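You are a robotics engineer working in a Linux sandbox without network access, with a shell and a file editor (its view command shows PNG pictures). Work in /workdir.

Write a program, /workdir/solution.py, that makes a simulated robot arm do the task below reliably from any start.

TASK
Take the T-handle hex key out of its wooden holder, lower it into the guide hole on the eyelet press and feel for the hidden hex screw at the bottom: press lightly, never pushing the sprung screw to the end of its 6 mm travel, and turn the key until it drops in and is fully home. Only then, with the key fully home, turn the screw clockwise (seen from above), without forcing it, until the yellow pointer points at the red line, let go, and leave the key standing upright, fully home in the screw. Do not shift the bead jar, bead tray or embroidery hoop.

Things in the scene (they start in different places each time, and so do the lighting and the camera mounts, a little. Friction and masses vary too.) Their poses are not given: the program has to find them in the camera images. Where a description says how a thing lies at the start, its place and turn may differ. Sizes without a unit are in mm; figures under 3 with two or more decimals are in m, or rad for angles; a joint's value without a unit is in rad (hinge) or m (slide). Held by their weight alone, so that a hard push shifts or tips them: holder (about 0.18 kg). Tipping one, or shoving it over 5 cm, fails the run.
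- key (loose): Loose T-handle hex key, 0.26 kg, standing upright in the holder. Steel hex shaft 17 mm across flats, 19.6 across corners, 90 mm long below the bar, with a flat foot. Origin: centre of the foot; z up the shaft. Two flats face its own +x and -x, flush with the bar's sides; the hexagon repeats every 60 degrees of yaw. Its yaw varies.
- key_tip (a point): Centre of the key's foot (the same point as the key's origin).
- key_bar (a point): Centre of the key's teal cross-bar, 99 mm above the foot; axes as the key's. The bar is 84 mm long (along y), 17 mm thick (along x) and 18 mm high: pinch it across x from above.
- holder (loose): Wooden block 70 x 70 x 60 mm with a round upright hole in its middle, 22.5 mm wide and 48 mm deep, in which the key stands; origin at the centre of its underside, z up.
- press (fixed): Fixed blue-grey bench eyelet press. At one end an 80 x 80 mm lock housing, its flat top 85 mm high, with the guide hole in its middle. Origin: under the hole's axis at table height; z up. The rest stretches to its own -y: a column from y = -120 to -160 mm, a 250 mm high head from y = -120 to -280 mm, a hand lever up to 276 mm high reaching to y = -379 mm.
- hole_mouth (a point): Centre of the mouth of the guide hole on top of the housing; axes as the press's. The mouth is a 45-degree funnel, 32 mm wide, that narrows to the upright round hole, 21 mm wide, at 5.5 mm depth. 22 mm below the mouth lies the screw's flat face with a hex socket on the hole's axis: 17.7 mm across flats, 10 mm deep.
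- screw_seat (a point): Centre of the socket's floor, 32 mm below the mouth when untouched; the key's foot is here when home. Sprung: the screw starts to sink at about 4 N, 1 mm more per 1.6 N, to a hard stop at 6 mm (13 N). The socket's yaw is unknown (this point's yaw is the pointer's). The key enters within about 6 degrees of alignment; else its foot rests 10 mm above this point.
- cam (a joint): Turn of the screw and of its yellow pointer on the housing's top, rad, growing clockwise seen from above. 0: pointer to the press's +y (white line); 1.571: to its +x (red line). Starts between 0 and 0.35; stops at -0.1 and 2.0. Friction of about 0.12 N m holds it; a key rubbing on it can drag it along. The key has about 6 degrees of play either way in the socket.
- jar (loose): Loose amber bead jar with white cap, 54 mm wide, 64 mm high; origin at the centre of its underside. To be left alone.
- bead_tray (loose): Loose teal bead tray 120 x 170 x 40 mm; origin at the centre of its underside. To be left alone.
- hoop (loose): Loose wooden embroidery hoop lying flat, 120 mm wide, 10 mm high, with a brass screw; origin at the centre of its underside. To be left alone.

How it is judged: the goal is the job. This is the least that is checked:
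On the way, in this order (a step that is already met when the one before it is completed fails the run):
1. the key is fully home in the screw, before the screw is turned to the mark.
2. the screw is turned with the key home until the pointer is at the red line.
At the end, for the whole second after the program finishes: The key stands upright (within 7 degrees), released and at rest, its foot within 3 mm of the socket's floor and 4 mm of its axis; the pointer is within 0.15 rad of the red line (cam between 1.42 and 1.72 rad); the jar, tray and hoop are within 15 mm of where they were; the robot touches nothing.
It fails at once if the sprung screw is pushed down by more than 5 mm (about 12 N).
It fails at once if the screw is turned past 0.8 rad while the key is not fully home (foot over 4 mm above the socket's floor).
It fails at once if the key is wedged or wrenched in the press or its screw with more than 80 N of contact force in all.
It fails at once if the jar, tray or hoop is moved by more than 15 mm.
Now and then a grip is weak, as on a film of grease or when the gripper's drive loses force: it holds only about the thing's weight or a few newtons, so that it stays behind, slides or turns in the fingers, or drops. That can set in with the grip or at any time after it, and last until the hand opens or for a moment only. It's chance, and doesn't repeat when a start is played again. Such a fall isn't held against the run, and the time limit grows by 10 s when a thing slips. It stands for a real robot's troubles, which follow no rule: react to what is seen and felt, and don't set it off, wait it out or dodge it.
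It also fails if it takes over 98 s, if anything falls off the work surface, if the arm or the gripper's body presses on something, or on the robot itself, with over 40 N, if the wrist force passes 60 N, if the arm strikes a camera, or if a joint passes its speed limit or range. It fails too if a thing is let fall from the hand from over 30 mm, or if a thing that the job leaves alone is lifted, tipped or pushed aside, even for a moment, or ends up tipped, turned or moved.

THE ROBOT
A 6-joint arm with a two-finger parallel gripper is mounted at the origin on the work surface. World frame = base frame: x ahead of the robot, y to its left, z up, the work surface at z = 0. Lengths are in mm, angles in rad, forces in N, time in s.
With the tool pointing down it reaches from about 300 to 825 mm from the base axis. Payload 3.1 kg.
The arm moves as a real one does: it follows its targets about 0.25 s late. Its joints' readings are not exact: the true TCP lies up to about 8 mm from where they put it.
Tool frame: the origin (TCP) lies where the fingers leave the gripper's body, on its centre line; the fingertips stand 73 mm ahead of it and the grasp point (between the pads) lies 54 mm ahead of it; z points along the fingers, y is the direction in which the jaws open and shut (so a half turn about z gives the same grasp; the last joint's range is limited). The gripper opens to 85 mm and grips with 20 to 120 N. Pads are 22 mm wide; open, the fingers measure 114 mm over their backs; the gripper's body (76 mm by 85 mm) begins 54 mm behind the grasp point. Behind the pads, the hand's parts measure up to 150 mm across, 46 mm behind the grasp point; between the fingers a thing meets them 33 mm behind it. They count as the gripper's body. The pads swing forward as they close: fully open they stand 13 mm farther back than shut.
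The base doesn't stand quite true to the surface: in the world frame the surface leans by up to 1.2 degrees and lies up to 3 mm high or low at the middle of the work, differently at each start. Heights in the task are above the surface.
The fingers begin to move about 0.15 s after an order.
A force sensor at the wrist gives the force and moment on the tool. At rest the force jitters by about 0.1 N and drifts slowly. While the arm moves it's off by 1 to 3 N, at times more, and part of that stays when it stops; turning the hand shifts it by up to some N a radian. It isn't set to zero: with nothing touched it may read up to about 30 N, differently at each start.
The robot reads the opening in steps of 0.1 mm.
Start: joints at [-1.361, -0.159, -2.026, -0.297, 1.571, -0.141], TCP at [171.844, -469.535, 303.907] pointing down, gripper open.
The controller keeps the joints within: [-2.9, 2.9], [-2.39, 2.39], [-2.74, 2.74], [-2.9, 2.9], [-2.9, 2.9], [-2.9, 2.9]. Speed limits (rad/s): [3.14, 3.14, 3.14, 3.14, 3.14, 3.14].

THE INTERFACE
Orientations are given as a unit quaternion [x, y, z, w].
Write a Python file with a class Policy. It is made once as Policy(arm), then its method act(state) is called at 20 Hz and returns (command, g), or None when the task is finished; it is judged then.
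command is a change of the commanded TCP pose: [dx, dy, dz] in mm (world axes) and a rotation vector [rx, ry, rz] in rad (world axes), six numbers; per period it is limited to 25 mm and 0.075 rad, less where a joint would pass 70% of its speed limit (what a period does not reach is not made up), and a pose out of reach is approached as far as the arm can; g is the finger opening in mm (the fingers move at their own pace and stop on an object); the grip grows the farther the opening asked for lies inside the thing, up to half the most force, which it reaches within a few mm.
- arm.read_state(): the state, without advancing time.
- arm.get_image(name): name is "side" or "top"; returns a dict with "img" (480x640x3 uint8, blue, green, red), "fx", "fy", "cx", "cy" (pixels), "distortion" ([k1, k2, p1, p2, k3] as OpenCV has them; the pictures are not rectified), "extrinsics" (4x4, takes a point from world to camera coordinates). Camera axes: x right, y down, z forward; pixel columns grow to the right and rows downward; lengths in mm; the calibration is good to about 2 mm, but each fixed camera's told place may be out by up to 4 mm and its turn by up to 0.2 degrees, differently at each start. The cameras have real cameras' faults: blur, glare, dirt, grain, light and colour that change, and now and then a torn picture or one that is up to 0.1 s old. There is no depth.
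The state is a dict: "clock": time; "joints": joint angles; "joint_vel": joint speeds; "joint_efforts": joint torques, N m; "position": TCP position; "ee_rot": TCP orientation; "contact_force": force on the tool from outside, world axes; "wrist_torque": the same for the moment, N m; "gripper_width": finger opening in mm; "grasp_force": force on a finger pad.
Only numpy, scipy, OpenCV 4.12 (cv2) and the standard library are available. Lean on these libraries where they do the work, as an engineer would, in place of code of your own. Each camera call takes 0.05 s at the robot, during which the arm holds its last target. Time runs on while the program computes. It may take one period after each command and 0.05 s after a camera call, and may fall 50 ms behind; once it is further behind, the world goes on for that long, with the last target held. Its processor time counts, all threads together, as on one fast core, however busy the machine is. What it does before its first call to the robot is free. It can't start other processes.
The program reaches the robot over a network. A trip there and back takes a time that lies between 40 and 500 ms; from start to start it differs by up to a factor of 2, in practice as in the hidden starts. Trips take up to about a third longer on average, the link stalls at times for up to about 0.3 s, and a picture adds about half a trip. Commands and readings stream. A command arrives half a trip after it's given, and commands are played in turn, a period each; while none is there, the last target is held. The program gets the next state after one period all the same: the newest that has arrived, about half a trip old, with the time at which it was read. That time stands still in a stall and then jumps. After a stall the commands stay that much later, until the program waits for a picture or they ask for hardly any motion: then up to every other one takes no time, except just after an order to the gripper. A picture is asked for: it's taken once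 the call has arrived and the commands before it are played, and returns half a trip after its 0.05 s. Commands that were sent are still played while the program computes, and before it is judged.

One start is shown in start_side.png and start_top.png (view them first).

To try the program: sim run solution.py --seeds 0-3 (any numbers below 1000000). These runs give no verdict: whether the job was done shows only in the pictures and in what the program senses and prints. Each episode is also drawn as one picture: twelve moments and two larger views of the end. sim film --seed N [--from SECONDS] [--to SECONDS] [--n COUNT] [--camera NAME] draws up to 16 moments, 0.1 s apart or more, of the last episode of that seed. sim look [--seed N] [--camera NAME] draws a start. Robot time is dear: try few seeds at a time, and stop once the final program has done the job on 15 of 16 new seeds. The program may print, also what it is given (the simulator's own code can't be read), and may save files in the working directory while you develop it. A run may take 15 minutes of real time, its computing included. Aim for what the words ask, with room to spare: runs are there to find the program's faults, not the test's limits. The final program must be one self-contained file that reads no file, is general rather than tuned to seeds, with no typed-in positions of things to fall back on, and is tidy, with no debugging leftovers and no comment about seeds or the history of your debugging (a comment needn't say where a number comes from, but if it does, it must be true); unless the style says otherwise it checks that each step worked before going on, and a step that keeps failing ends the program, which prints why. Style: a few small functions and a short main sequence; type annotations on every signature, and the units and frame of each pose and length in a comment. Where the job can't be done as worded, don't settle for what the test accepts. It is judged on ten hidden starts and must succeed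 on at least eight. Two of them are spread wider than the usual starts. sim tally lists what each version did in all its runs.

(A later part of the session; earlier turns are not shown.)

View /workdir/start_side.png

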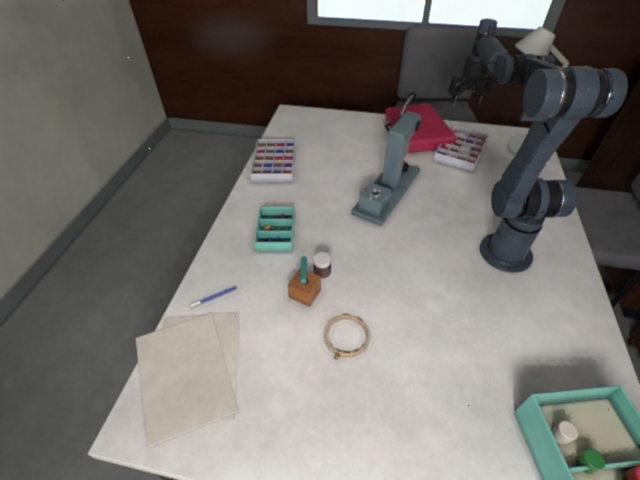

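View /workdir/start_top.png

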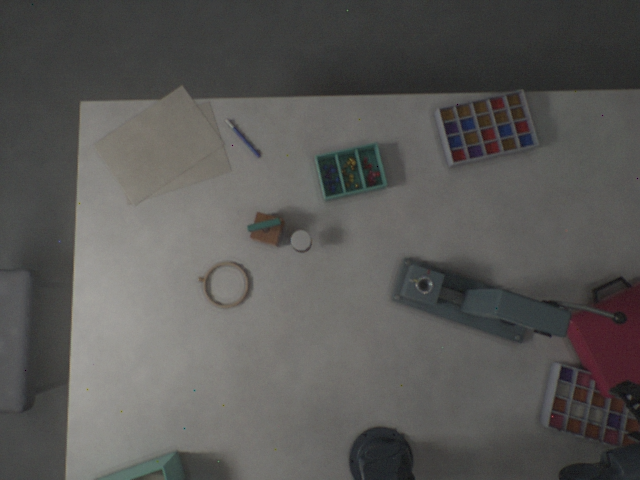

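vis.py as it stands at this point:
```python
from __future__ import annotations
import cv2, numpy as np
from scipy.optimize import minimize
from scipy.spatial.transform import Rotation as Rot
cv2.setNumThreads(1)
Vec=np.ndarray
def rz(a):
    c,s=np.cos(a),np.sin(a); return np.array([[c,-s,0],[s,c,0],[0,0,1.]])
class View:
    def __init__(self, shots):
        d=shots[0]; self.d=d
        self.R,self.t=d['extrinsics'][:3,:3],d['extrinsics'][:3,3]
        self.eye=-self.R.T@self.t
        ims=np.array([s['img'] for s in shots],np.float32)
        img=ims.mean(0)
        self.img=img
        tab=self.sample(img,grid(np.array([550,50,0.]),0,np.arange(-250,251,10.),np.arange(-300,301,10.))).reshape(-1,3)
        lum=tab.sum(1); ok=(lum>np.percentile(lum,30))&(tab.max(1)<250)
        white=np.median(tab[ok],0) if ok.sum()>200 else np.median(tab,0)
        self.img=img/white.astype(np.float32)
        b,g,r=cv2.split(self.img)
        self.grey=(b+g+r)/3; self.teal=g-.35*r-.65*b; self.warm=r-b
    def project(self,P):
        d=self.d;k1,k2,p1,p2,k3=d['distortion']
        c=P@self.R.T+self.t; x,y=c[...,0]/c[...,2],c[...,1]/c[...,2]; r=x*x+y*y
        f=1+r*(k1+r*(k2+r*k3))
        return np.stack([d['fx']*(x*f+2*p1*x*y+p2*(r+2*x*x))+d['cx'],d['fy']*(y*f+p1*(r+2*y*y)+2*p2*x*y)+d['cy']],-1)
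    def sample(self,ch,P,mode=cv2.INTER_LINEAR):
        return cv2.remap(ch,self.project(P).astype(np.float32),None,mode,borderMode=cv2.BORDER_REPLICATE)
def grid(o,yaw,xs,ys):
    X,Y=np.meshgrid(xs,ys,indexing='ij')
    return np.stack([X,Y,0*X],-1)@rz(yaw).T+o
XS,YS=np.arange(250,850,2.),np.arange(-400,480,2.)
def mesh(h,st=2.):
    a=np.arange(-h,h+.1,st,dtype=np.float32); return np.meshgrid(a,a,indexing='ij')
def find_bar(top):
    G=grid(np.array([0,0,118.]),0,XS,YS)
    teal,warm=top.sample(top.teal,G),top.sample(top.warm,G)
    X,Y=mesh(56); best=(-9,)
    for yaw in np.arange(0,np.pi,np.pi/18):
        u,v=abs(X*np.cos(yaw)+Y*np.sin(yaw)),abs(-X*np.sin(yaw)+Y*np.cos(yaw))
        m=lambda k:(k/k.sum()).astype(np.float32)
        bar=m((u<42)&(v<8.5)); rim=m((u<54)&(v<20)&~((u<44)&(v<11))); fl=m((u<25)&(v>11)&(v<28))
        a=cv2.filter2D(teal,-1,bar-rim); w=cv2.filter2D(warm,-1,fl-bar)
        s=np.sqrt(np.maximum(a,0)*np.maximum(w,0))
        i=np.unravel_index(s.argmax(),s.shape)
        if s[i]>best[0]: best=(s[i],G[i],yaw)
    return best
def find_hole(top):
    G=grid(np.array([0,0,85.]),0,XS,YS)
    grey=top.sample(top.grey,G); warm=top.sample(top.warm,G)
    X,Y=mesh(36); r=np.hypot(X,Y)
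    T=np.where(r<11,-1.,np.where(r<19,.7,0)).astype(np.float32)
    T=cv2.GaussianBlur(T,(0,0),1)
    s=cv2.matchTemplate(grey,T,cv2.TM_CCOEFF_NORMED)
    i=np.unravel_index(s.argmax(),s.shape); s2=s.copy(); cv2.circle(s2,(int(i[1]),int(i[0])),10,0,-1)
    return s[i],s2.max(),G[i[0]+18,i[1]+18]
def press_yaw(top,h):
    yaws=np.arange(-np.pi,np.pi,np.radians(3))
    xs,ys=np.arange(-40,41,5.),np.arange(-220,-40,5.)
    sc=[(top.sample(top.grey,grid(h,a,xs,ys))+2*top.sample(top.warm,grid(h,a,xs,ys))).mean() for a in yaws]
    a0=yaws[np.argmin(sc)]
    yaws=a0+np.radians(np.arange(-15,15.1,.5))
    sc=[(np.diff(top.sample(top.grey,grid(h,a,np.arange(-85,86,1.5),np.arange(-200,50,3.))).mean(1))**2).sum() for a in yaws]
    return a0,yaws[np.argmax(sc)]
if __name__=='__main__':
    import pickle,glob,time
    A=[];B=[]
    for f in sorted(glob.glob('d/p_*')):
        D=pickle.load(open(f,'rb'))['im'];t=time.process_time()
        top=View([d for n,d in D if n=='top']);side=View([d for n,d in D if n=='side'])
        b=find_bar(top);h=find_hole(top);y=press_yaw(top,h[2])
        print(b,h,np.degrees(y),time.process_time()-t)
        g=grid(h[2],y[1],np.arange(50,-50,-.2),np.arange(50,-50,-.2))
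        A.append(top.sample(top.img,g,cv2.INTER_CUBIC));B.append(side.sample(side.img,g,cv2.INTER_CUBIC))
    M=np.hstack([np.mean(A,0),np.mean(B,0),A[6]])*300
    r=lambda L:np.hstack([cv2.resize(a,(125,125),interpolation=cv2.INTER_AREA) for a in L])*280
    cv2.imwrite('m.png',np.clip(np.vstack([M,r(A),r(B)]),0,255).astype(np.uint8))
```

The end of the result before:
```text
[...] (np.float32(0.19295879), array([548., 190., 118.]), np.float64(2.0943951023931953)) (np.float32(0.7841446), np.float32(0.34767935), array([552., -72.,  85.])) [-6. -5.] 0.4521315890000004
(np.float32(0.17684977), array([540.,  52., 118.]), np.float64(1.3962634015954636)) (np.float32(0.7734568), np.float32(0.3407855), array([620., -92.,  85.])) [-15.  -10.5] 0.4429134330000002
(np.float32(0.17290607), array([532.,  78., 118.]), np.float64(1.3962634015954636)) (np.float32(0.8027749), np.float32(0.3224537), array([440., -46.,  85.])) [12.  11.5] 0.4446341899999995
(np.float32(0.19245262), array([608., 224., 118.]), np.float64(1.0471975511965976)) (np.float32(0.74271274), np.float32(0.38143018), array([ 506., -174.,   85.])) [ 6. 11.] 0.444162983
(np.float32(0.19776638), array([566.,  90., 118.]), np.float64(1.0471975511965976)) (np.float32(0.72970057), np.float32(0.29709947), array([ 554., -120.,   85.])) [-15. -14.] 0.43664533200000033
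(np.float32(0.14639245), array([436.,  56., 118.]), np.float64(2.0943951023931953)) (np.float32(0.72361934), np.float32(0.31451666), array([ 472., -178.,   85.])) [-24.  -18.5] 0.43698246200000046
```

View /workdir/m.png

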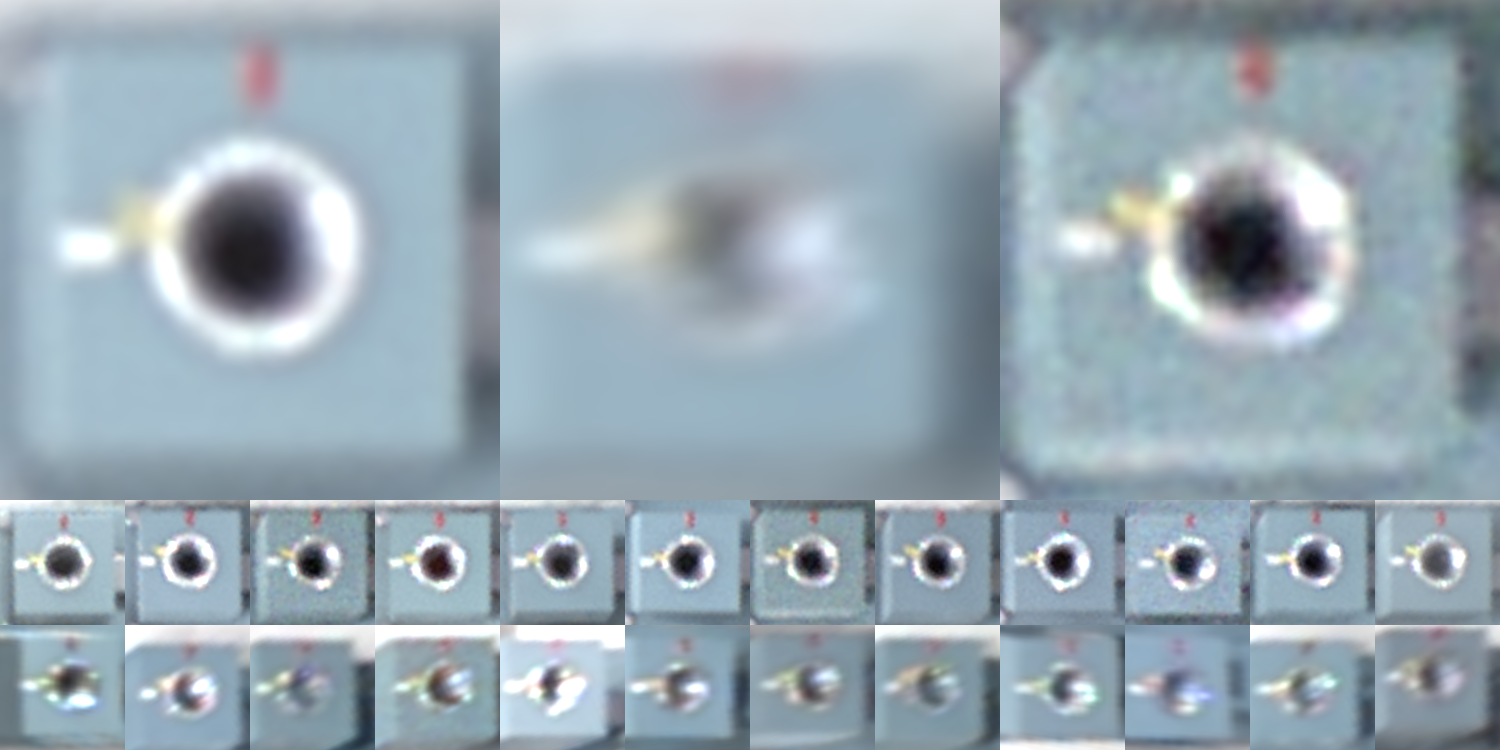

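```bash
cd /workdir; python3 - <<'E'
s=open('vis.py').read()
s=s.replace("def find_bar(top):","def find_bar(top,side):")
s=s.replace("    X,Y=mesh(56); best","    wood=np.maximum(side.sample(cv2.blur(side.warm,(15,15)),G-[0,0,85]),0)\n    X,Y=mesh(56); best")
s=s.replace("s=np.sqrt(np.maximum(a,0)*np.maximum(w,0))","s=np.cbrt(np.maximum(a,0)*np.maximum(w,0)*wood)")
s=s.replace("find_bar(top);","find_bar(top,side);")
open('vis.py','w').write(s)
E
python3 vis.py | cut -c1-90
sed '/^if __name__/,$d' vis.py > ex.py; cat >> ex.py <<'E'
import pickle,time
def down(yaw): return Rot.from_matrix(rz(yaw)@np.diag([1.,-1,-1]))
class Policy:
    def __init__(s,arm):
        s.arm=arm;s.gen=None;s.log=[];s.pics=[];s.g=85.;s.tag=''
    def act(s,st):
        s.st=st
        if s.gen is None:
            s.p=st['position'].copy();s.R=Rot.from_quat(st['ee_rot']);s.gen=s.main()
        c=next(s.gen,None)
        s.log.append((s.tag,st,s.p.copy(),s.R.as_quat(),s.g))
        if c is None:
            pickle.dump((s.log,s.pics),open('/workdir/d/e_%d.pk'%time.time_ns(),'wb'));return None
        return c,s.g
    def step(s,p,R):
        c=np.r_[p-s.p,(R*s.R.inv()).as_rotvec()];s.p=p;s.R=R;return c
    def move(s,p,yaw,v=250,w=1.,smooth=True):
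        p0,R0=s.p,s.R;p=np.array(p,float);rv=(down(yaw)*R0.inv()).as_rotvec()
        n=int(max(np.linalg.norm(p-p0)/v,np.linalg.norm(rv)/w)*20*(1.5 if smooth else 1))+4
        for i in range(1,n+1):
            t=i/n
            if smooth:t=t*t*(3-2*t)
            yield s.step(p0+(p-p0)*t,Rot.from_rotvec(rv*t)*R0)
    def wait(s,t):
        for i in range(int(t*20)): yield np.zeros(6)
    def look(s,n=1):
        a=[[s.arm.get_image(c) for i in range(n)] for c in('top','side')]
        s.pics.append((s.tag,s.arm.read_state(),a));return View(a[0]),View(a[1])
    def main(s):
        top,side=s.look(2)
        _,b,by=find_bar(top,side);h=find_hole(top)[2];py=press_yaw(top,h)[1]
        by-=np.pi;print(b,by,h,py)
        s.tag='up';yield from s.move([s.p[0],s.p[1],400],-1.2)
        s.g=50
        s.tag='over';yield from s.move([b[0],b[1],400],by,350)
        yield from s.move([b[0],b[1],210],by);yield from s.wait(1);s.look()
        s.tag='down';yield from s.move([b[0],b[1],111+56],by,60);yield from s.wait(1);s.look()
        s.tag='close';s.g=5;yield from s.wait(2);s.look()
        s.tag='lift';yield from s.move([b[0],b[1],265],by,80);yield from s.wait(1);s.look()
        for y in (0,.7,1.57):
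            s.tag='hov%.1f'%y;yield from s.move([h[0],h[1],265],y);yield from s.wait(1);s.look()
        q=h+rz(py)@[-28,-20,0]
        s.tag='pre';yield from s.move([q[0],q[1],85+99+56+12],.6);yield from s.wait(1.5)
        f0=s.st['contact_force'];s.tag='touch'
        for i in range(300):
            if s.st['contact_force'][2]-f0[2]>3:break
            yield s.step(s.p-[0,0,.1],s.R)
        s.tag='hold';yield from s.wait(1.5);s.look()
        s.tag='back';yield from s.move(s.p+[0,0,4],.6,2,smooth=False);yield from s.wait(1)
E
sim run ex.py --seeds 0-1; ls d pics
```

```text
(np.float32(0.21147202), array([398., 194., 118.]), np.float64(1.0471975511965976)) (np.fl
(np.float32(0.16108254), array([540., 192., 118.]), np.float64(1.3962634015954636)) (np.fl
(np.float32(0.2264312), array([558., 178., 118.]), np.float64(1.7453292519943295)) (np.flo
(np.float32(0.21827973), array([524., 250., 118.]), np.float64(1.3962634015954636)) (np.fl
(np.float32(0.21215962), array([426.,  52., 118.]), np.float64(2.2689280275926285)) (np.fl
(np.float32(0.21194217), array([706., 116., 118.]), np.float64(1.5707963267948966)) (np.fl
(np.float32(0.22984524), array([548., 192., 118.]), np.float64(2.0943951023931953)) (np.fl
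(np.float32(0.20339713), array([540.,  54., 118.]), np.float64(1.3962634015954636)) (np.fl
(np.float32(0.20452999), array([532.,  80., 118.]), np.float64(1.3962634015954636)) (np.fl
(np.float32(0.21019123), array([608., 226., 118.]), np.float64(1.0471975511965976)) (np.fl
(np.float32(0.22758412), array([568.,  92., 118.]), np.float64(1.0471975511965976)) (np.fl
(np.float32(0.19907044), array([436.,  56., 118.]), np.float64(2.0943951023931953)) (np.fl
seed 0: ran (43.71 s, 0.23 s of it while the program computed)
  peaks (forces smoothed over 0.04 s; joint_speed as a share of its limit): {'wrist_N': 11.24, 'joint_speed': 0.35}
  printed:
    [540. 194. 118.] -1.7453292519943295 [576.   6.  85.] -0.3490658503988737
seed 1: ran (43.97 s, 0.25 s of it while the program computed)
  peaks (forces smoothed over 0.04 s; joint_speed as a share of its limit): {'wrist_N': 9.9, 'joint_speed': 0.45}
  printed:
    [398. 194. 118.] -2.0943951023931957 [586.  90.  85.] 0.3054326190989983
seed 0 drawn, picture: /workdir/pics/film_14_0.png
seed 1 drawn, picture: /workdir/pics/film_14_1.png
2 run
d:
e_1799215322057180650.pk
e_1799215325416313648.pk
p_1799215058101386491.pk
p_1799215058107284939.pk
p_1799215080529765782.pk
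p_1799215081163653824.pk
p_1799215081880303738.pk
p_1799215082057542334.pk
p_1799215088465459996.pk
p_1799215089891004097.pk
p_1799215089898579541.pk
p_1799215090103553303.pk
p_1799215096463344290.pk
p_1799215096867315195.pk

pics:
film_14_0.png
film_14_1.png
look_1.png
```

View /workdir/pics/film_14_0.png

```bash
cd /workdir; python3 -c "import matplotlib; print(matplotlib.__version__)"; cat > v2.py <<'E'
import pickle,glob,sys
from vis import *
np.set_printoptions(precision=2,suppress=True,linewidth=200)
rows=[]
for f in sorted(glob.glob('d/e_*'))[-2:]:
    log,pics=pickle.load(open(f,'rb'))
    for c in (0,1):
        T=[]
        for tag,st,a in pics[1:]:
            v=View(a[c]);q=v.project(st['position']-[0,0,70])
            cr=cv2.getRectSubPix(v.img,(80,100),(float(round(q[0]))+.5,float(round(q[1]))+.5))
            T.append(cv2.resize(cr*230,None,fx=3,fy=3,interpolation=cv2.INTER_CUBIC))
        rows.append(np.hstack(T))
    for i,(tag,st,p,R,g) in enumerate(log):
        if i+1==len(log) or log[i+1][0]!=tag or (tag in('hold','back','close') and i%3==0) or (tag=='touch' and log[min(i+25,len(log)-1)][0]!='touch' and i%3==0):
            print(tag,'%.2f'%st['clock'],p,st['position']-p,np.degrees((Rot.from_quat(st['ee_rot'])*Rot.from_quat(R).inv()).as_rotvec()),st['contact_force'],st['wrist_torque']*1000,'%.1f %.1f'%(st['gripper_width'],st['grasp_force']))
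cv2.imwrite('m.png',np.clip(np.vstack(rows),0,255).astype(np.uint8))
E
python3 v2.py
```

View /workdir/m.png

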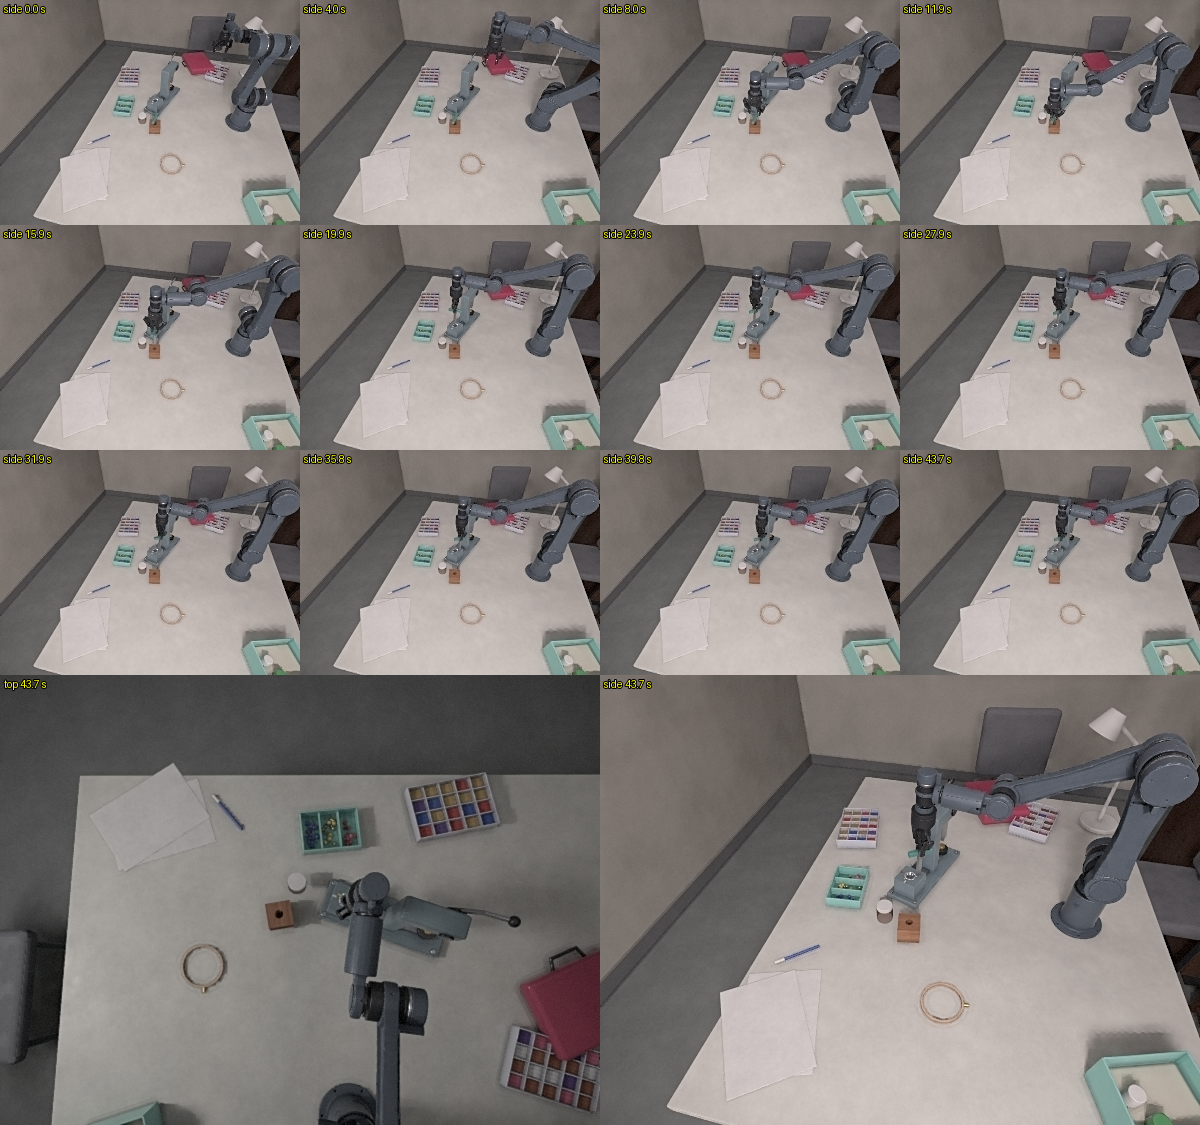

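```text
up 1.75 [ 172.43 -466.24  400.  ] [  0.14  -2.97 -45.34] [-0.23 -0.06 -0.62] [ 2.22  5.49 -8.12] [170.79   4.12  50.93] 85.0 0.0
over 7.45 [540. 194. 210.] [-0.48 -3.4   5.43] [-0.71  0.42 -0.11] [ 2.94  4.46 -7.63] [193.25 -26.06  49.34] 50.1 0.0
down 10.13 [540. 194. 167.] [-0.71 -2.91  5.29] [-0.71  0.43 -0.05] [ 2.91  4.21 -7.68] [194.64 -35.42  49.03] 50.1 0.0
close 10.72 [540. 194. 167.] [-0.55 -3.39  5.26] [-0.71  0.43 -0.1 ] [ 2.87  4.16 -7.6 ] [201.7  -30.78  58.96] 50.1 0.0
close 10.87 [540. 194. 167.] [-0.53 -3.45  5.26] [-0.71  0.43 -0.11] [ 2.85  4.32 -7.59] [204.19 -34.25  56.28] 50.1 0.0
close 11.03 [540. 194. 167.] [-0.53 -3.48  5.29] [-0.74  0.42 -0.11] [ 3.18  3.44 -6.99] [167.24 -40.03  43.15] 29.3 0.0
close 11.18 [540. 194. 167.] [-0.25 -3.69  5.59] [-0.73  0.37 -0.13] [ 2.78  4.44 -6.23] [242.11 -93.09  54.88] 15.7 60.8
close 11.32 [540. 194. 167.] [-0.3  -3.58  5.59] [-0.75  0.36 -0.11] [ 3.06  4.39 -6.16] [ 191.38 -185.27   44.49] 15.7 60.7
close 11.47 [540. 194. 167.] [-0.3  -3.59  5.59] [-0.75  0.36 -0.11] [ 3.09  4.39 -6.31] [ 189.71 -179.48   53.26] 15.7 60.7
close 11.62 [540. 194. 167.] [-0.3  -3.58  5.59] [-0.75  0.36 -0.11] [ 3.15  4.39 -6.3 ] [ 186.82 -201.27   75.39] 15.7 60.7
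close 11.78 [540. 194. 167.] [-0.3  -3.59  5.58] [-0.75  0.36 -0.11] [ 3.39  4.4  -6.23] [ 184.63 -201.73   44.6 ] 15.7 60.7
close 11.93 [540. 194. 167.] [-0.3  -3.59  5.59] [-0.75  0.36 -0.11] [ 3.12  4.33 -6.15] [ 182.01 -203.69   58.83] 15.7 60.7
close 12.07 [540. 194. 167.] [-0.29 -3.58  5.6 ] [-0.75  0.36 -0.11] [ 3.23  4.5  -6.21] [ 183.81 -198.73   49.5 ] 15.7 60.7
close 12.23 [540. 194. 167.] [-0.3  -3.58  5.59] [-0.75  0.36 -0.11] [ 3.27  4.49 -6.21] [ 191.89 -213.22   53.28] 15.7 60.7
close 12.38 [540. 194. 167.] [-0.3  -3.59  5.58] [-0.75  0.36 -0.11] [ 3.23  4.49 -6.38] [ 188.46 -186.1    48.74] 15.7 60.7
close 12.53 [540. 194. 167.] [-0.3  -3.58  5.59] [-0.75  0.36 -0.11] [ 3.22  4.42 -6.28] [ 176.06 -186.96   58.57] 15.7 60.7
close 12.57 [540. 194. 167.] [-0.3  -3.59  5.59] [-0.75  0.36 -0.11] [ 3.27  4.39 -6.12] [ 196.67 -195.62   60.47] 15.7 60.7
lift 15.99 [540. 194. 265.] [-0.53 -3.46  5.22] [-0.71  0.44 -0.11] [  2.78   4.43 -10.88] [224.18 -33.19  43.49] 15.7 60.5
hov0.0 20.27 [576.   6. 265.] [-0.62 -3.29  5.24] [-0.3  -0.78 -0.09] [  1.2    4.22 -10.71] [99.47 11.39  0.21] 15.7 60.3
hov0.7 22.89 [576.   6. 265.] [-0.25 -3.33  5.56] [ 0.27 -0.86 -0.09] [  1.25   3.87 -10.68] [ 60.82 -32.66 -17.74] 15.7 60.3
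hov1.6 25.80 [576.   6. 265.] [-0.61 -3.29  5.75] [ 0.78 -0.35 -0.12] [  1.45   2.68 -10.58] [  76.72 -117.32  -26.61] 15.7 60.3
pre 29.39 [542.85  -3.22 252.  ] [-0.58 -3.28  5.28] [ 0.2  -0.82 -0.09] [  1.15   3.75 -10.91] [ 87.79 -31.92 -17.68] 15.7 60.4
touch 35.99 [542.85  -3.22 238.8 ] [-0.59 -3.29  6.36] [ 0.2  -0.82 -0.09] [  1.     3.46 -10.53] [ 69.13 -19.04  -8.8 ] 15.7 60.4
touch 36.15 [542.85  -3.22 238.5 ] [-0.59 -3.29  6.34] [ 0.2  -0.82 -0.09] [  0.84   3.54 -10.49] [ 76.01 -15.13 -26.69] 15.7 60.4
touch 36.30 [542.85  -3.22 238.2 ] [-0.59 -3.3   6.33] [ 0.2  -0.82 -0.09] [  1.12   3.56 -10.64] [ 66.07 -29.94 -18.57] 15.7 60.4
touch 36.44 [542.85  -3.22 237.9 ] [-0.58 -3.29  6.36] [ 0.2  -0.82 -0.09] [  1.     3.58 -10.68] [ 71.58 -29.88 -29.47] 15.7 60.4
touch 36.58 [542.85  -3.22 237.6 ] [-0.59 -3.3   6.37] [ 0.2  -0.82 -0.09] [  1.1    3.63 -10.53] [ 74.56 -40.21 -30.11] 15.7 60.4
touch 36.75 [542.85  -3.22 237.3 ] [-0.59 -3.3   6.34] [ 0.2  -0.82 -0.09] [  0.89   3.59 -10.68] [ 67.14 -18.97 -22.33] 15.7 60.4
touch 36.89 [542.85  -3.22 237.  ] [-0.55 -3.29  6.45] [ 0.2  -0.83 -0.09] [  0.98   3.62 -10.2 ] [ 78.78 -15.75 -20.92] 15.7 60.4
touch 37.04 [542.85  -3.22 236.7 ] [-0.45 -3.31  6.69] [ 0.2  -0.86 -0.09] [ 0.88  3.47 -9.19] [ 94.66  50.38 -17.46] 15.7 60.6
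touch 37.14 [542.85  -3.22 236.5 ] [-0.38 -3.31  6.88] [ 0.19 -0.89 -0.09] [ 0.55  3.67 -8.04] [109.75  97.76 -13.61] 15.7 60.7
hold 37.19 [542.85  -3.22 236.5 ] [-0.35 -3.32  6.86] [ 0.19 -0.9  -0.09] [ 0.62  3.6  -7.59] [118.28 114.95 -11.57] 15.7 60.7
hold 37.34 [542.85  -3.22 236.5 ] [-0.26 -3.33  6.81] [ 0.19 -0.93 -0.09] [ 0.19  3.77 -5.54] [135.28 217.9  -16.16] 15.7 60.9
hold 37.49 [542.85  -3.22 236.5 ] [-0.16 -3.34  6.77] [ 0.18 -0.97 -0.09] [-0.37  3.52 -3.39] [150.76 325.58 -11.12] 15.7 61.1
hold 37.63 [542.85  -3.22 236.5 ] [-0.08 -3.34  6.74] [ 0.18 -0.99 -0.08] [-0.68  3.72 -1.39] [187.93 467.11 -23.46] 15.7 61.2
hold 37.79 [542.85  -3.22 236.5 ] [-0.05 -3.34  6.73] [ 0.18 -1.   -0.08] [-1.07  3.92 -0.89] [190.76 528.79 -11.04] 15.7 61.2
hold 37.94 [542.85  -3.22 236.5 ] [-0.02 -3.35  6.74] [ 0.17 -1.01 -0.08] [-0.75  3.74 -0.92] [154.83 459.9  -11.2 ] 15.7 61.1
hold 38.09 [542.85  -3.22 236.5 ] [-0.02 -3.36  6.74] [ 0.17 -1.01 -0.08] [-0.7   3.79 -1.05] [179.54 456.78 -12.45] 15.7 61.1
hold 38.25 [542.85  -3.22 236.5 ] [-0.02 -3.36  6.74] [ 0.17 -1.01 -0.08] [-0.83  3.74 -1.16] [162.11 462.68 -20.21] 15.7 61.1
hold 38.39 [542.85  -3.22 236.5 ] [-0.02 -3.36  6.74] [ 0.17 -1.01 -0.08] [-0.7   3.74 -1.16] [166.87 473.39  -7.23] 15.7 61.1
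hold 38.54 [542.85  -3.22 236.5 ] [-0.01 -3.36  6.74] [ 0.17 -1.01 -0.08] [-0.64  3.71 -1.17] [162.03 456.68 -11.84] 15.7 61.1
hold 38.63 [542.85  -3.22 236.5 ] [-0.02 -3.36  6.73] [ 0.17 -1.01 -0.08] [-0.79  3.84 -1.11] [162.69 469.97  -9.84] 15.7 61.1
back 38.70 [542.85  -3.22 236.59] [-0.02 -3.36  6.64] [ 0.17 -1.01 -0.08] [-0.73  3.72 -1.14] [164.24 462.52  -8.86] 15.7 61.1
back 39.24 [542.85  -3.22 236.86] [-0.02 -3.35  6.36] [ 0.17 -1.01 -0.08] [-0.67  3.75 -1.02] [151.32 460.67 -12.61] 15.7 61.1
back 39.39 [542.85  -3.22 237.14] [-0.02 -3.35  6.1 ] [ 0.17 -1.01 -0.08] [-0.76  3.92 -1.14] [166.96 458.34 -12.71] 15.7 61.1
back 39.54 [542.85  -3.22 237.41] [-0.02 -3.36  5.82] [ 0.17 -1.01 -0.08] [-0.8   3.66 -1.08] [158.62 462.1  -17.64] 15.7 61.1
back 39.68 [542.85  -3.22 237.68] [-0.02 -3.36  5.55] [ 0.17 -1.01 -0.08] [-0.66  3.82 -0.97] [175.41 466.34 -17.84] 15.7 61.1
back 39.84 [542.85  -3.22 237.95] [-0.02 -3.36  5.28] [ 0.17 -1.01 -0.08] [-0.73  3.83 -1.14] [156.06 459.82 -16.56] 15.7 61.1
back 39.99 [542.85  -3.22 238.23] [-0.02 -3.35  5.  ] [ 0.17 -1.01 -0.08] [-0.61  3.73 -1.14] [177.4  458.01  -6.01] 15.7 61.1
back 40.14 [542.85  -3.22 238.5 ] [-0.02 -3.35  4.74] [ 0.17 -1.01 -0.08] [-0.67  3.74 -1.08] [164.66 464.29 -20.16] 15.7 61.1
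back 40.29 [542.85  -3.22 238.77] [-0.01 -3.36  4.46] [ 0.17 -1.01 -0.08] [-0.82  3.92 -1.17] [151.34 460.71 -15.28] 15.7 61.1
back 40.44 [542.85  -3.22 239.05] [-0.02 -3.35  4.19] [ 0.17 -1.01 -0.08] [-0.74  3.67 -1.16] [164.49 453.76 -12.3 ] 15.7 61.1
back 40.59 [542.85  -3.22 239.32] [-0.02 -3.35  3.92] [ 0.17 -1.01 -0.08] [-0.75  3.79 -1.16] [161.17 461.09 -22.5 ] 15.7 61.1
back 40.74 [542.85  -3.22 239.59] [-0.02 -3.35  3.64] [ 0.17 -1.01 -0.08] [-0.58  3.72 -0.88] [161.72 448.14  -7.14] 15.7 61.1
back 40.89 [542.85  -3.22 239.86] [-0.09 -3.38  3.36] [ 0.17 -0.98 -0.09] [-0.09  3.66  0.09] [ 88.26 273.79 -12.69] 15.7 61.4
back 41.03 [542.85  -3.22 240.14] [-0.13 -3.38  3.07] [ 0.18 -0.96 -0.09] [0.11 3.47 0.8 ] [ 62.18 195.74 -16.13] 15.7 61.5
back 41.19 [542.85  -3.22 240.41] [-0.18 -3.38  2.79] [ 0.18 -0.94 -0.09] [0.58 3.28 1.46] [35.97 82.55 -3.85] 15.7 61.7
back 41.34 [542.85  -3.22 240.5 ] [-0.22 -3.39  2.69] [ 0.18 -0.93 -0.09] [0.89 3.33 2.14] [ 17.28 -20.6  -22.04] 15.7 61.8
back 41.48 [542.85  -3.22 240.5 ] [-0.26 -3.4   2.69] [ 0.17 -0.91 -0.09] [1.3  3.48 2.77] [ -1.89 -95.37 -25.3 ] 15.7 61.9
back 41.64 [542.85  -3.22 240.5 ] [-0.29 -3.41  2.68] [ 0.17 -0.9  -0.09] [1.36 3.2  3.42] [   9.95 -150.95  -22.13] 15.7 62.0
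back 41.79 [542.85  -3.22 240.5 ] [-0.3  -3.41  2.68] [ 0.17 -0.89 -0.09] [1.37 3.26 3.5 ] [  -7.92 -160.8   -16.52] 15.7 62.1
back 41.94 [542.85  -3.22 240.5 ] [-0.3  -3.42  2.67] [ 0.17 -0.89 -0.09] [1.55 3.12 3.51] [ -10.89 -179.48  -21.92] 15.7 62.1
back 42.09 [542.85  -3.22 240.5 ] [-0.31 -3.42  2.67] [ 0.17 -0.89 -0.09] [1.55 3.23 3.46] [ -11.85 -200.52  -22.52] 15.7 62.1
back 42.24 [542.85  -3.22 240.5 ] [-0.31 -3.42  2.68] [ 0.17 -0.89 -0.09] [1.57 3.27 3.51] [  -2.45 -174.93  -22.  ] 15.7 62.1
back 42.29 [542.85  -3.22 240.5 ] [-0.31 -3.41  2.68] [ 0.17 -0.89 -0.09] [1.55 3.23 3.67] [ -16.67 -184.29  -15.11] 15.7 62.1
up 1.73 [ 168.78 -467.45  400.  ] [  1.76  -2.33 -48.01] [-0.22 -0.02 -0.65] [ 0.4  -3.93 -2.9 ] [25.    8.82  4.58] 85.0 0.0
over 7.24 [398. 194. 210.] [ 3.16 -2.13  5.43] [-0.71  0.41  0.25] [ 0.14 -4.58 -2.01] [21.45 -8.39 46.18] 50.1 0.0
down 9.91 [398. 194. 167.] [ 2.94 -1.8   5.3 ] [-0.71  0.41  0.3 ] [ 0.01 -4.52 -1.79] [17.64 -4.12 62.34] 50.1 0.0
close 9.96 [398. 194. 167.] [ 2.94 -1.8   5.29] [-0.72  0.42  0.3 ] [-0.02 -4.47 -1.71] [-5.99 -6.58 51.46] 50.1 0.0
close 10.53 [398. 194. 167.] [ 3.13 -2.21  5.28] [-0.71  0.42  0.24] [-0.05 -4.49 -1.85] [ 5.34 -5.68 47.37] 50.1 0.0
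close 10.67 [398. 194. 167.] [ 3.13 -2.21  5.28] [-0.72  0.42  0.24] [ 0.09 -4.41 -1.78] [13.3  -6.85 38.37] 44.2 0.0
close 10.82 [398. 194. 167.] [ 3.11 -2.2   5.27] [-0.73  0.41  0.25] [-0.27 -3.79 -1.56] [ 43.96 -14.56  52.55] 20.4 0.1
close 10.96 [398. 194. 167.] [ 3.23 -2.3   5.4 ] [-0.75  0.38  0.25] [ 0.12 -4.31 -0.35] [  6.02 -29.98  59.84] 15.7 60.2
close 11.12 [398. 194. 167.] [ 3.24 -2.3   5.41] [-0.75  0.38  0.25] [ 0.26 -4.37 -1.12] [  7.73 -42.95  46.65] 15.7 60.2
close 11.28 [398. 194. 167.] [ 3.24 -2.29  5.4 ] [-0.75  0.38  0.25] [ 0.13 -4.34 -1.15] [ 10.5  -37.81  63.68] 15.7 60.2
close 11.42 [398. 194. 167.] [ 3.24 -2.29  5.4 ] [-0.74  0.38  0.25] [ 0.17 -4.43 -1.14] [ -0.28 -45.86  57.61] 15.7 60.2
close 11.57 [398. 194. 167.] [ 3.24 -2.29  5.4 ] [-0.74  0.38  0.25] [ 0.27 -4.48 -1.13] [ 11.82 -43.17  63.56] 15.7 60.2
close 11.72 [398. 194. 167.] [ 3.24 -2.29  5.4 ] [-0.75  0.38  0.25] [ 0.18 -4.48 -1.05] [ -1.82 -40.86  57.4 ] 15.7 60.2
close 11.87 [398. 194. 167.] [ 3.24 -2.29  5.41] [-0.74  0.38  0.25] [ 0.21 -4.4  -1.16] [ -2.95 -41.38  46.86] 15.7 60.2
close 12.02 [398. 194. 167.] [ 3.24 -2.3   5.4 ] [-0.75  0.38  0.24] [ 0.25 -4.46 -1.08] [  0.15 -35.74  56.3 ] 15.7 60.2
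close 12.17 [398. 194. 167.] [ 3.24 -2.29  5.41] [-0.74  0.38  0.25] [ 0.17 -4.47 -1.15] [  5.04 -30.79  67.99] 15.7 60.2
close 12.32 [398. 194. 167.] [ 3.24 -2.29  5.4 ] [-0.74  0.38  0.25] [ 0.18 -4.45 -1.08] [  9.42 -41.69  59.95] 15.7 60.2
lift 15.72 [398. 194. 265.] [ 3.12 -2.22  5.24] [-0.72  0.42  0.25] [ 0.07 -4.66 -4.47] [ 18.13 -11.9   68.54] 15.7 59.8
hov0.0 20.46 [586.  90. 265.] [ 3.06 -2.11  5.29] [-0.01 -0.83  0.26] [ 0.79 -3.52 -4.34] [ -8.93  70.02 -45.45] 15.7 59.9
hov0.7 23.07 [586.  90. 265.] [ 3.06 -2.09  5.32] [ 0.53 -0.64  0.25] [ 0.61 -2.96 -4.22] [-34.28  80.24 -51.61] 15.7 59.9
hov1.6 25.97 [586.  90. 265.] [ 3.08 -2.1   5.01] [0.83 0.02 0.25] [ 0.04 -3.02 -4.23] [-55.19  28.46 -19.47] 15.7 59.9
pre 29.52 [565.31  62.51 252.  ] [ 3.07 -2.08  5.28] [ 0.47 -0.69  0.26] [ 0.77 -3.12 -4.27] [-34.11  68.64 -53.19] 15.7 59.8
touch 36.27 [565.31  62.51 238.5 ] [ 3.07 -2.09  6.14] [ 0.47 -0.69  0.26] [ 0.37 -3.24 -4.03] [-17.56  65.49 -42.12] 15.7 59.8
touch 36.42 [565.31  62.51 238.2 ] [ 3.07 -2.09  6.14] [ 0.47 -0.69  0.26] [ 0.69 -3.53 -4.14] [ -9.12  66.78 -72.61] 15.7 59.8
touch 36.58 [565.31  62.51 237.9 ] [ 3.06 -2.08  6.11] [ 0.47 -0.69  0.26] [ 0.49 -3.34 -3.97] [-23.64  81.3  -51.2 ] 15.7 59.8
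touch 36.71 [565.31  62.51 237.6 ] [ 3.07 -2.08  6.15] [ 0.47 -0.69  0.26] [ 0.65 -3.41 -4.  ] [-34.04  68.21 -49.65] 15.7 59.8
touch 36.88 [565.31  62.51 237.3 ] [ 3.06 -2.09  6.11] [ 0.47 -0.69  0.26] [ 0.63 -3.38 -3.99] [-31.77  62.6  -71.26] 15.7 59.8
touch 37.02 [565.31  62.51 237.  ] [ 3.07 -2.08  6.13] [ 0.47 -0.69  0.26] [ 0.59 -3.47 -3.91] [-18.79  78.   -65.88] 15.7 59.8
touch 37.17 [565.31  62.51 236.7 ] [ 3.15 -2.08  6.34] [ 0.46 -0.72  0.26] [ 0.53 -3.26 -3.16] [-21.81 110.39 -56.79] 15.7 59.9
touch 37.32 [565.31  62.51 236.4 ] [ 3.24 -2.08  6.59] [ 0.47 -0.75  0.26] [ 0.24 -3.16 -2.12] [-10.79 155.11 -52.9 ] 15.7 60.1
touch 37.37 [565.31  62.51 236.3 ] [ 3.27 -2.08  6.67] [ 0.46 -0.76  0.26] [ 0.29 -2.99 -1.54] [-10.89 165.61 -58.28] 15.7 60.2
hold 37.47 [565.31  62.51 236.3 ] [ 3.33 -2.08  6.65] [ 0.46 -0.78  0.26] [ 0.07 -3.31 -0.47] [-13.68 205.94 -55.65] 15.7 60.3
hold 37.62 [565.31  62.51 236.3 ] [ 3.43 -2.08  6.61] [ 0.46 -0.82  0.26] [-0.09 -3.13  1.47] [ -6.12 293.79 -45.7 ] 15.7 60.5
hold 37.77 [565.31  62.51 236.3 ] [ 3.5  -2.07  6.57] [ 0.46 -0.84  0.26] [-0.54 -3.41  3.39] [  3.04 389.71 -63.94] 15.7 60.7
hold 37.92 [565.31  62.51 236.3 ] [ 3.53 -2.07  6.56] [ 0.46 -0.85  0.26] [-0.81 -3.18  4.21] [  9.99 437.27 -60.86] 15.7 60.8
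hold 38.07 [565.31  62.51 236.3 ] [ 3.54 -2.07  6.56] [ 0.46 -0.85  0.26] [-0.78 -3.22  4.2 ] [  7.83 468.03 -45.34] 15.7 60.8
hold 38.22 [565.31  62.51 236.3 ] [ 3.56 -2.09  6.56] [ 0.46 -0.86  0.26] [-0.64 -3.28  4.05] [  4.86 405.6  -47.42] 15.7 60.8
hold 38.38 [565.31  62.51 236.3 ] [ 3.55 -2.09  6.55] [ 0.46 -0.86  0.26] [-0.49 -3.26  4.22] [ -0.3  406.37 -63.44] 15.7 60.8
hold 38.51 [565.31  62.51 236.3 ] [ 3.56 -2.09  6.56] [ 0.46 -0.86  0.26] [-0.45 -3.38  3.98] [-13.29 390.08 -48.66] 15.7 60.8
hold 38.67 [565.31  62.51 236.3 ] [ 3.56 -2.09  6.56] [ 0.46 -0.86  0.26] [-0.48 -3.28  4.04] [-19.87 398.46 -66.18] 15.7 60.8
hold 38.83 [565.31  62.51 236.3 ] [ 3.56 -2.09  6.55] [ 0.46 -0.86  0.26] [-0.39 -3.23  4.04] [-15.62 391.58 -55.06] 15.7 60.8
hold 38.87 [565.31  62.51 236.3 ] [ 3.55 -2.09  6.56] [ 0.46 -0.86  0.26] [-0.51 -3.24  3.95] [-12.91 394.6  -46.83] 15.7 60.8
back 39.40 [565.31  62.51 236.48] [ 3.56 -2.08  6.38] [ 0.46 -0.86  0.26] [-0.51 -3.27  4.14] [-22.76 395.18 -56.28] 15.7 60.8
back 39.55 [565.31  62.51 236.75] [ 3.56 -2.08  6.11] [ 0.46 -0.86  0.26] [-0.5  -3.21  4.18] [-11.25 395.06 -49.65] 15.7 60.8
back 39.70 [565.31  62.51 237.03] [ 3.55 -2.08  5.83] [ 0.46 -0.86  0.26] [-0.41 -3.21  4.12] [-13.05 406.28 -63.74] 15.7 60.8
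back 39.84 [565.31  62.51 237.3 ] [ 3.56 -2.08  5.55] [ 0.46 -0.86  0.26] [-0.46 -3.21  4.12] [ -9.95 409.77 -51.29] 15.7 60.8
back 39.99 [565.31  62.51 237.57] [ 3.56 -2.08  5.28] [ 0.46 -0.86  0.26] [-0.51 -3.36  4.19] [ -6.04 394.49 -63.88] 15.7 60.8
back 40.15 [565.31  62.51 237.85] [ 3.56 -2.09  5.01] [ 0.46 -0.86  0.26] [-0.53 -3.33  4.13] [ -3.83 406.12 -36.27] 15.7 60.8
back 40.29 [565.31  62.51 238.12] [ 3.56 -2.09  4.75] [ 0.46 -0.86  0.26] [-0.61 -3.35  4.12] [ -5.1  400.86 -53.47] 15.7 60.8
back 40.43 [565.31  62.51 238.39] [ 3.56 -2.09  4.48] [ 0.46 -0.86  0.26] [-0.45 -3.31  4.1 ] [ -9.37 395.84 -63.38] 15.7 60.8
back 40.60 [565.31  62.51 238.66] [ 3.56 -2.08  4.2 ] [ 0.46 -0.86  0.26] [-0.51 -3.28  4.15] [ -8.86 397.06 -63.79] 15.7 60.8
back 40.75 [565.31  62.51 238.94] [ 3.56 -2.09  3.92] [ 0.46 -0.86  0.26] [-0.6  -3.31  4.11] [ -8.06 402.09 -53.86] 15.7 60.8
back 40.90 [565.31  62.51 239.21] [ 3.56 -2.09  3.66] [ 0.46 -0.86  0.26] [-0.48 -3.28  3.99] [-10.95 402.57 -61.7 ] 15.7 60.8
back 41.04 [565.31  62.51 239.48] [ 3.56 -2.09  3.37] [ 0.46 -0.86  0.26] [-0.57 -3.28  4.18] [-19.09 398.72 -52.25] 15.7 60.8
back 41.20 [565.31  62.51 239.75] [ 3.48 -2.12  3.09] [ 0.46 -0.83  0.26] [ 0.36 -3.48  5.3 ] [-59.13 172.78 -65.16] 15.7 60.9
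back 41.35 [565.31  62.51 240.03] [ 3.45 -2.13  2.81] [ 0.46 -0.81  0.26] [ 0.7  -3.36  6.06] [-56.71  51.   -52.37] 15.7 61.0
back 41.50 [565.31  62.51 240.3 ] [ 3.41 -2.14  2.54] [ 0.45 -0.79  0.26] [ 1.06 -3.58  6.51] [-62.44 -30.3  -60.95] 15.7 61.1
back 41.64 [565.31  62.51 240.3 ] [ 3.37 -2.15  2.53] [ 0.45 -0.78  0.26] [ 1.23 -3.47  6.9 ] [ -66.47 -124.13  -46.32] 15.7 61.2
back 41.80 [565.31  62.51 240.3 ] [ 3.33 -2.17  2.53] [ 0.45 -0.76  0.26] [ 1.58 -3.51  7.75] [ -61.32 -209.05  -62.24] 15.7 61.3
back 41.95 [565.31  62.51 240.3 ] [ 3.31 -2.17  2.52] [ 0.45 -0.75  0.26] [ 1.76 -3.51  7.95] [ -75.12 -272.36  -54.48] 15.7 61.4
back 42.09 [565.31  62.51 240.3 ] [ 3.3  -2.18  2.52] [ 0.45 -0.75  0.26] [ 1.8  -3.43  8.08] [ -68.01 -292.74  -59.75] 15.7 61.4
back 42.24 [565.31  62.51 240.3 ] [ 3.3  -2.18  2.52] [ 0.45 -0.75  0.26] [ 1.77 -3.51  8.04] [ -69.85 -303.94  -49.  ] 15.7 61.4
back 42.38 [565.31  62.51 240.3 ] [ 3.3  -2.17  2.51] [ 0.45 -0.75  0.26] [ 1.97 -3.51  8.22] [ -71.01 -299.31  -55.86] 15.7 61.4
back 42.55 [565.31  62.51 240.3 ] [ 3.3  -2.17  2.51] [ 0.45 -0.75  0.26] [ 2.01 -3.53  8.11] [ -63.08 -314.    -51.27] 15.7 61.4
Traceback (most recent call last):
  File "<string>", line 1, in <module>
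    import matplotlib; print(matplotlib.__version__)
    ^^^^^^^^^^^^^^^^^
ModuleNotFoundError: No module named 'matplotlib'
```

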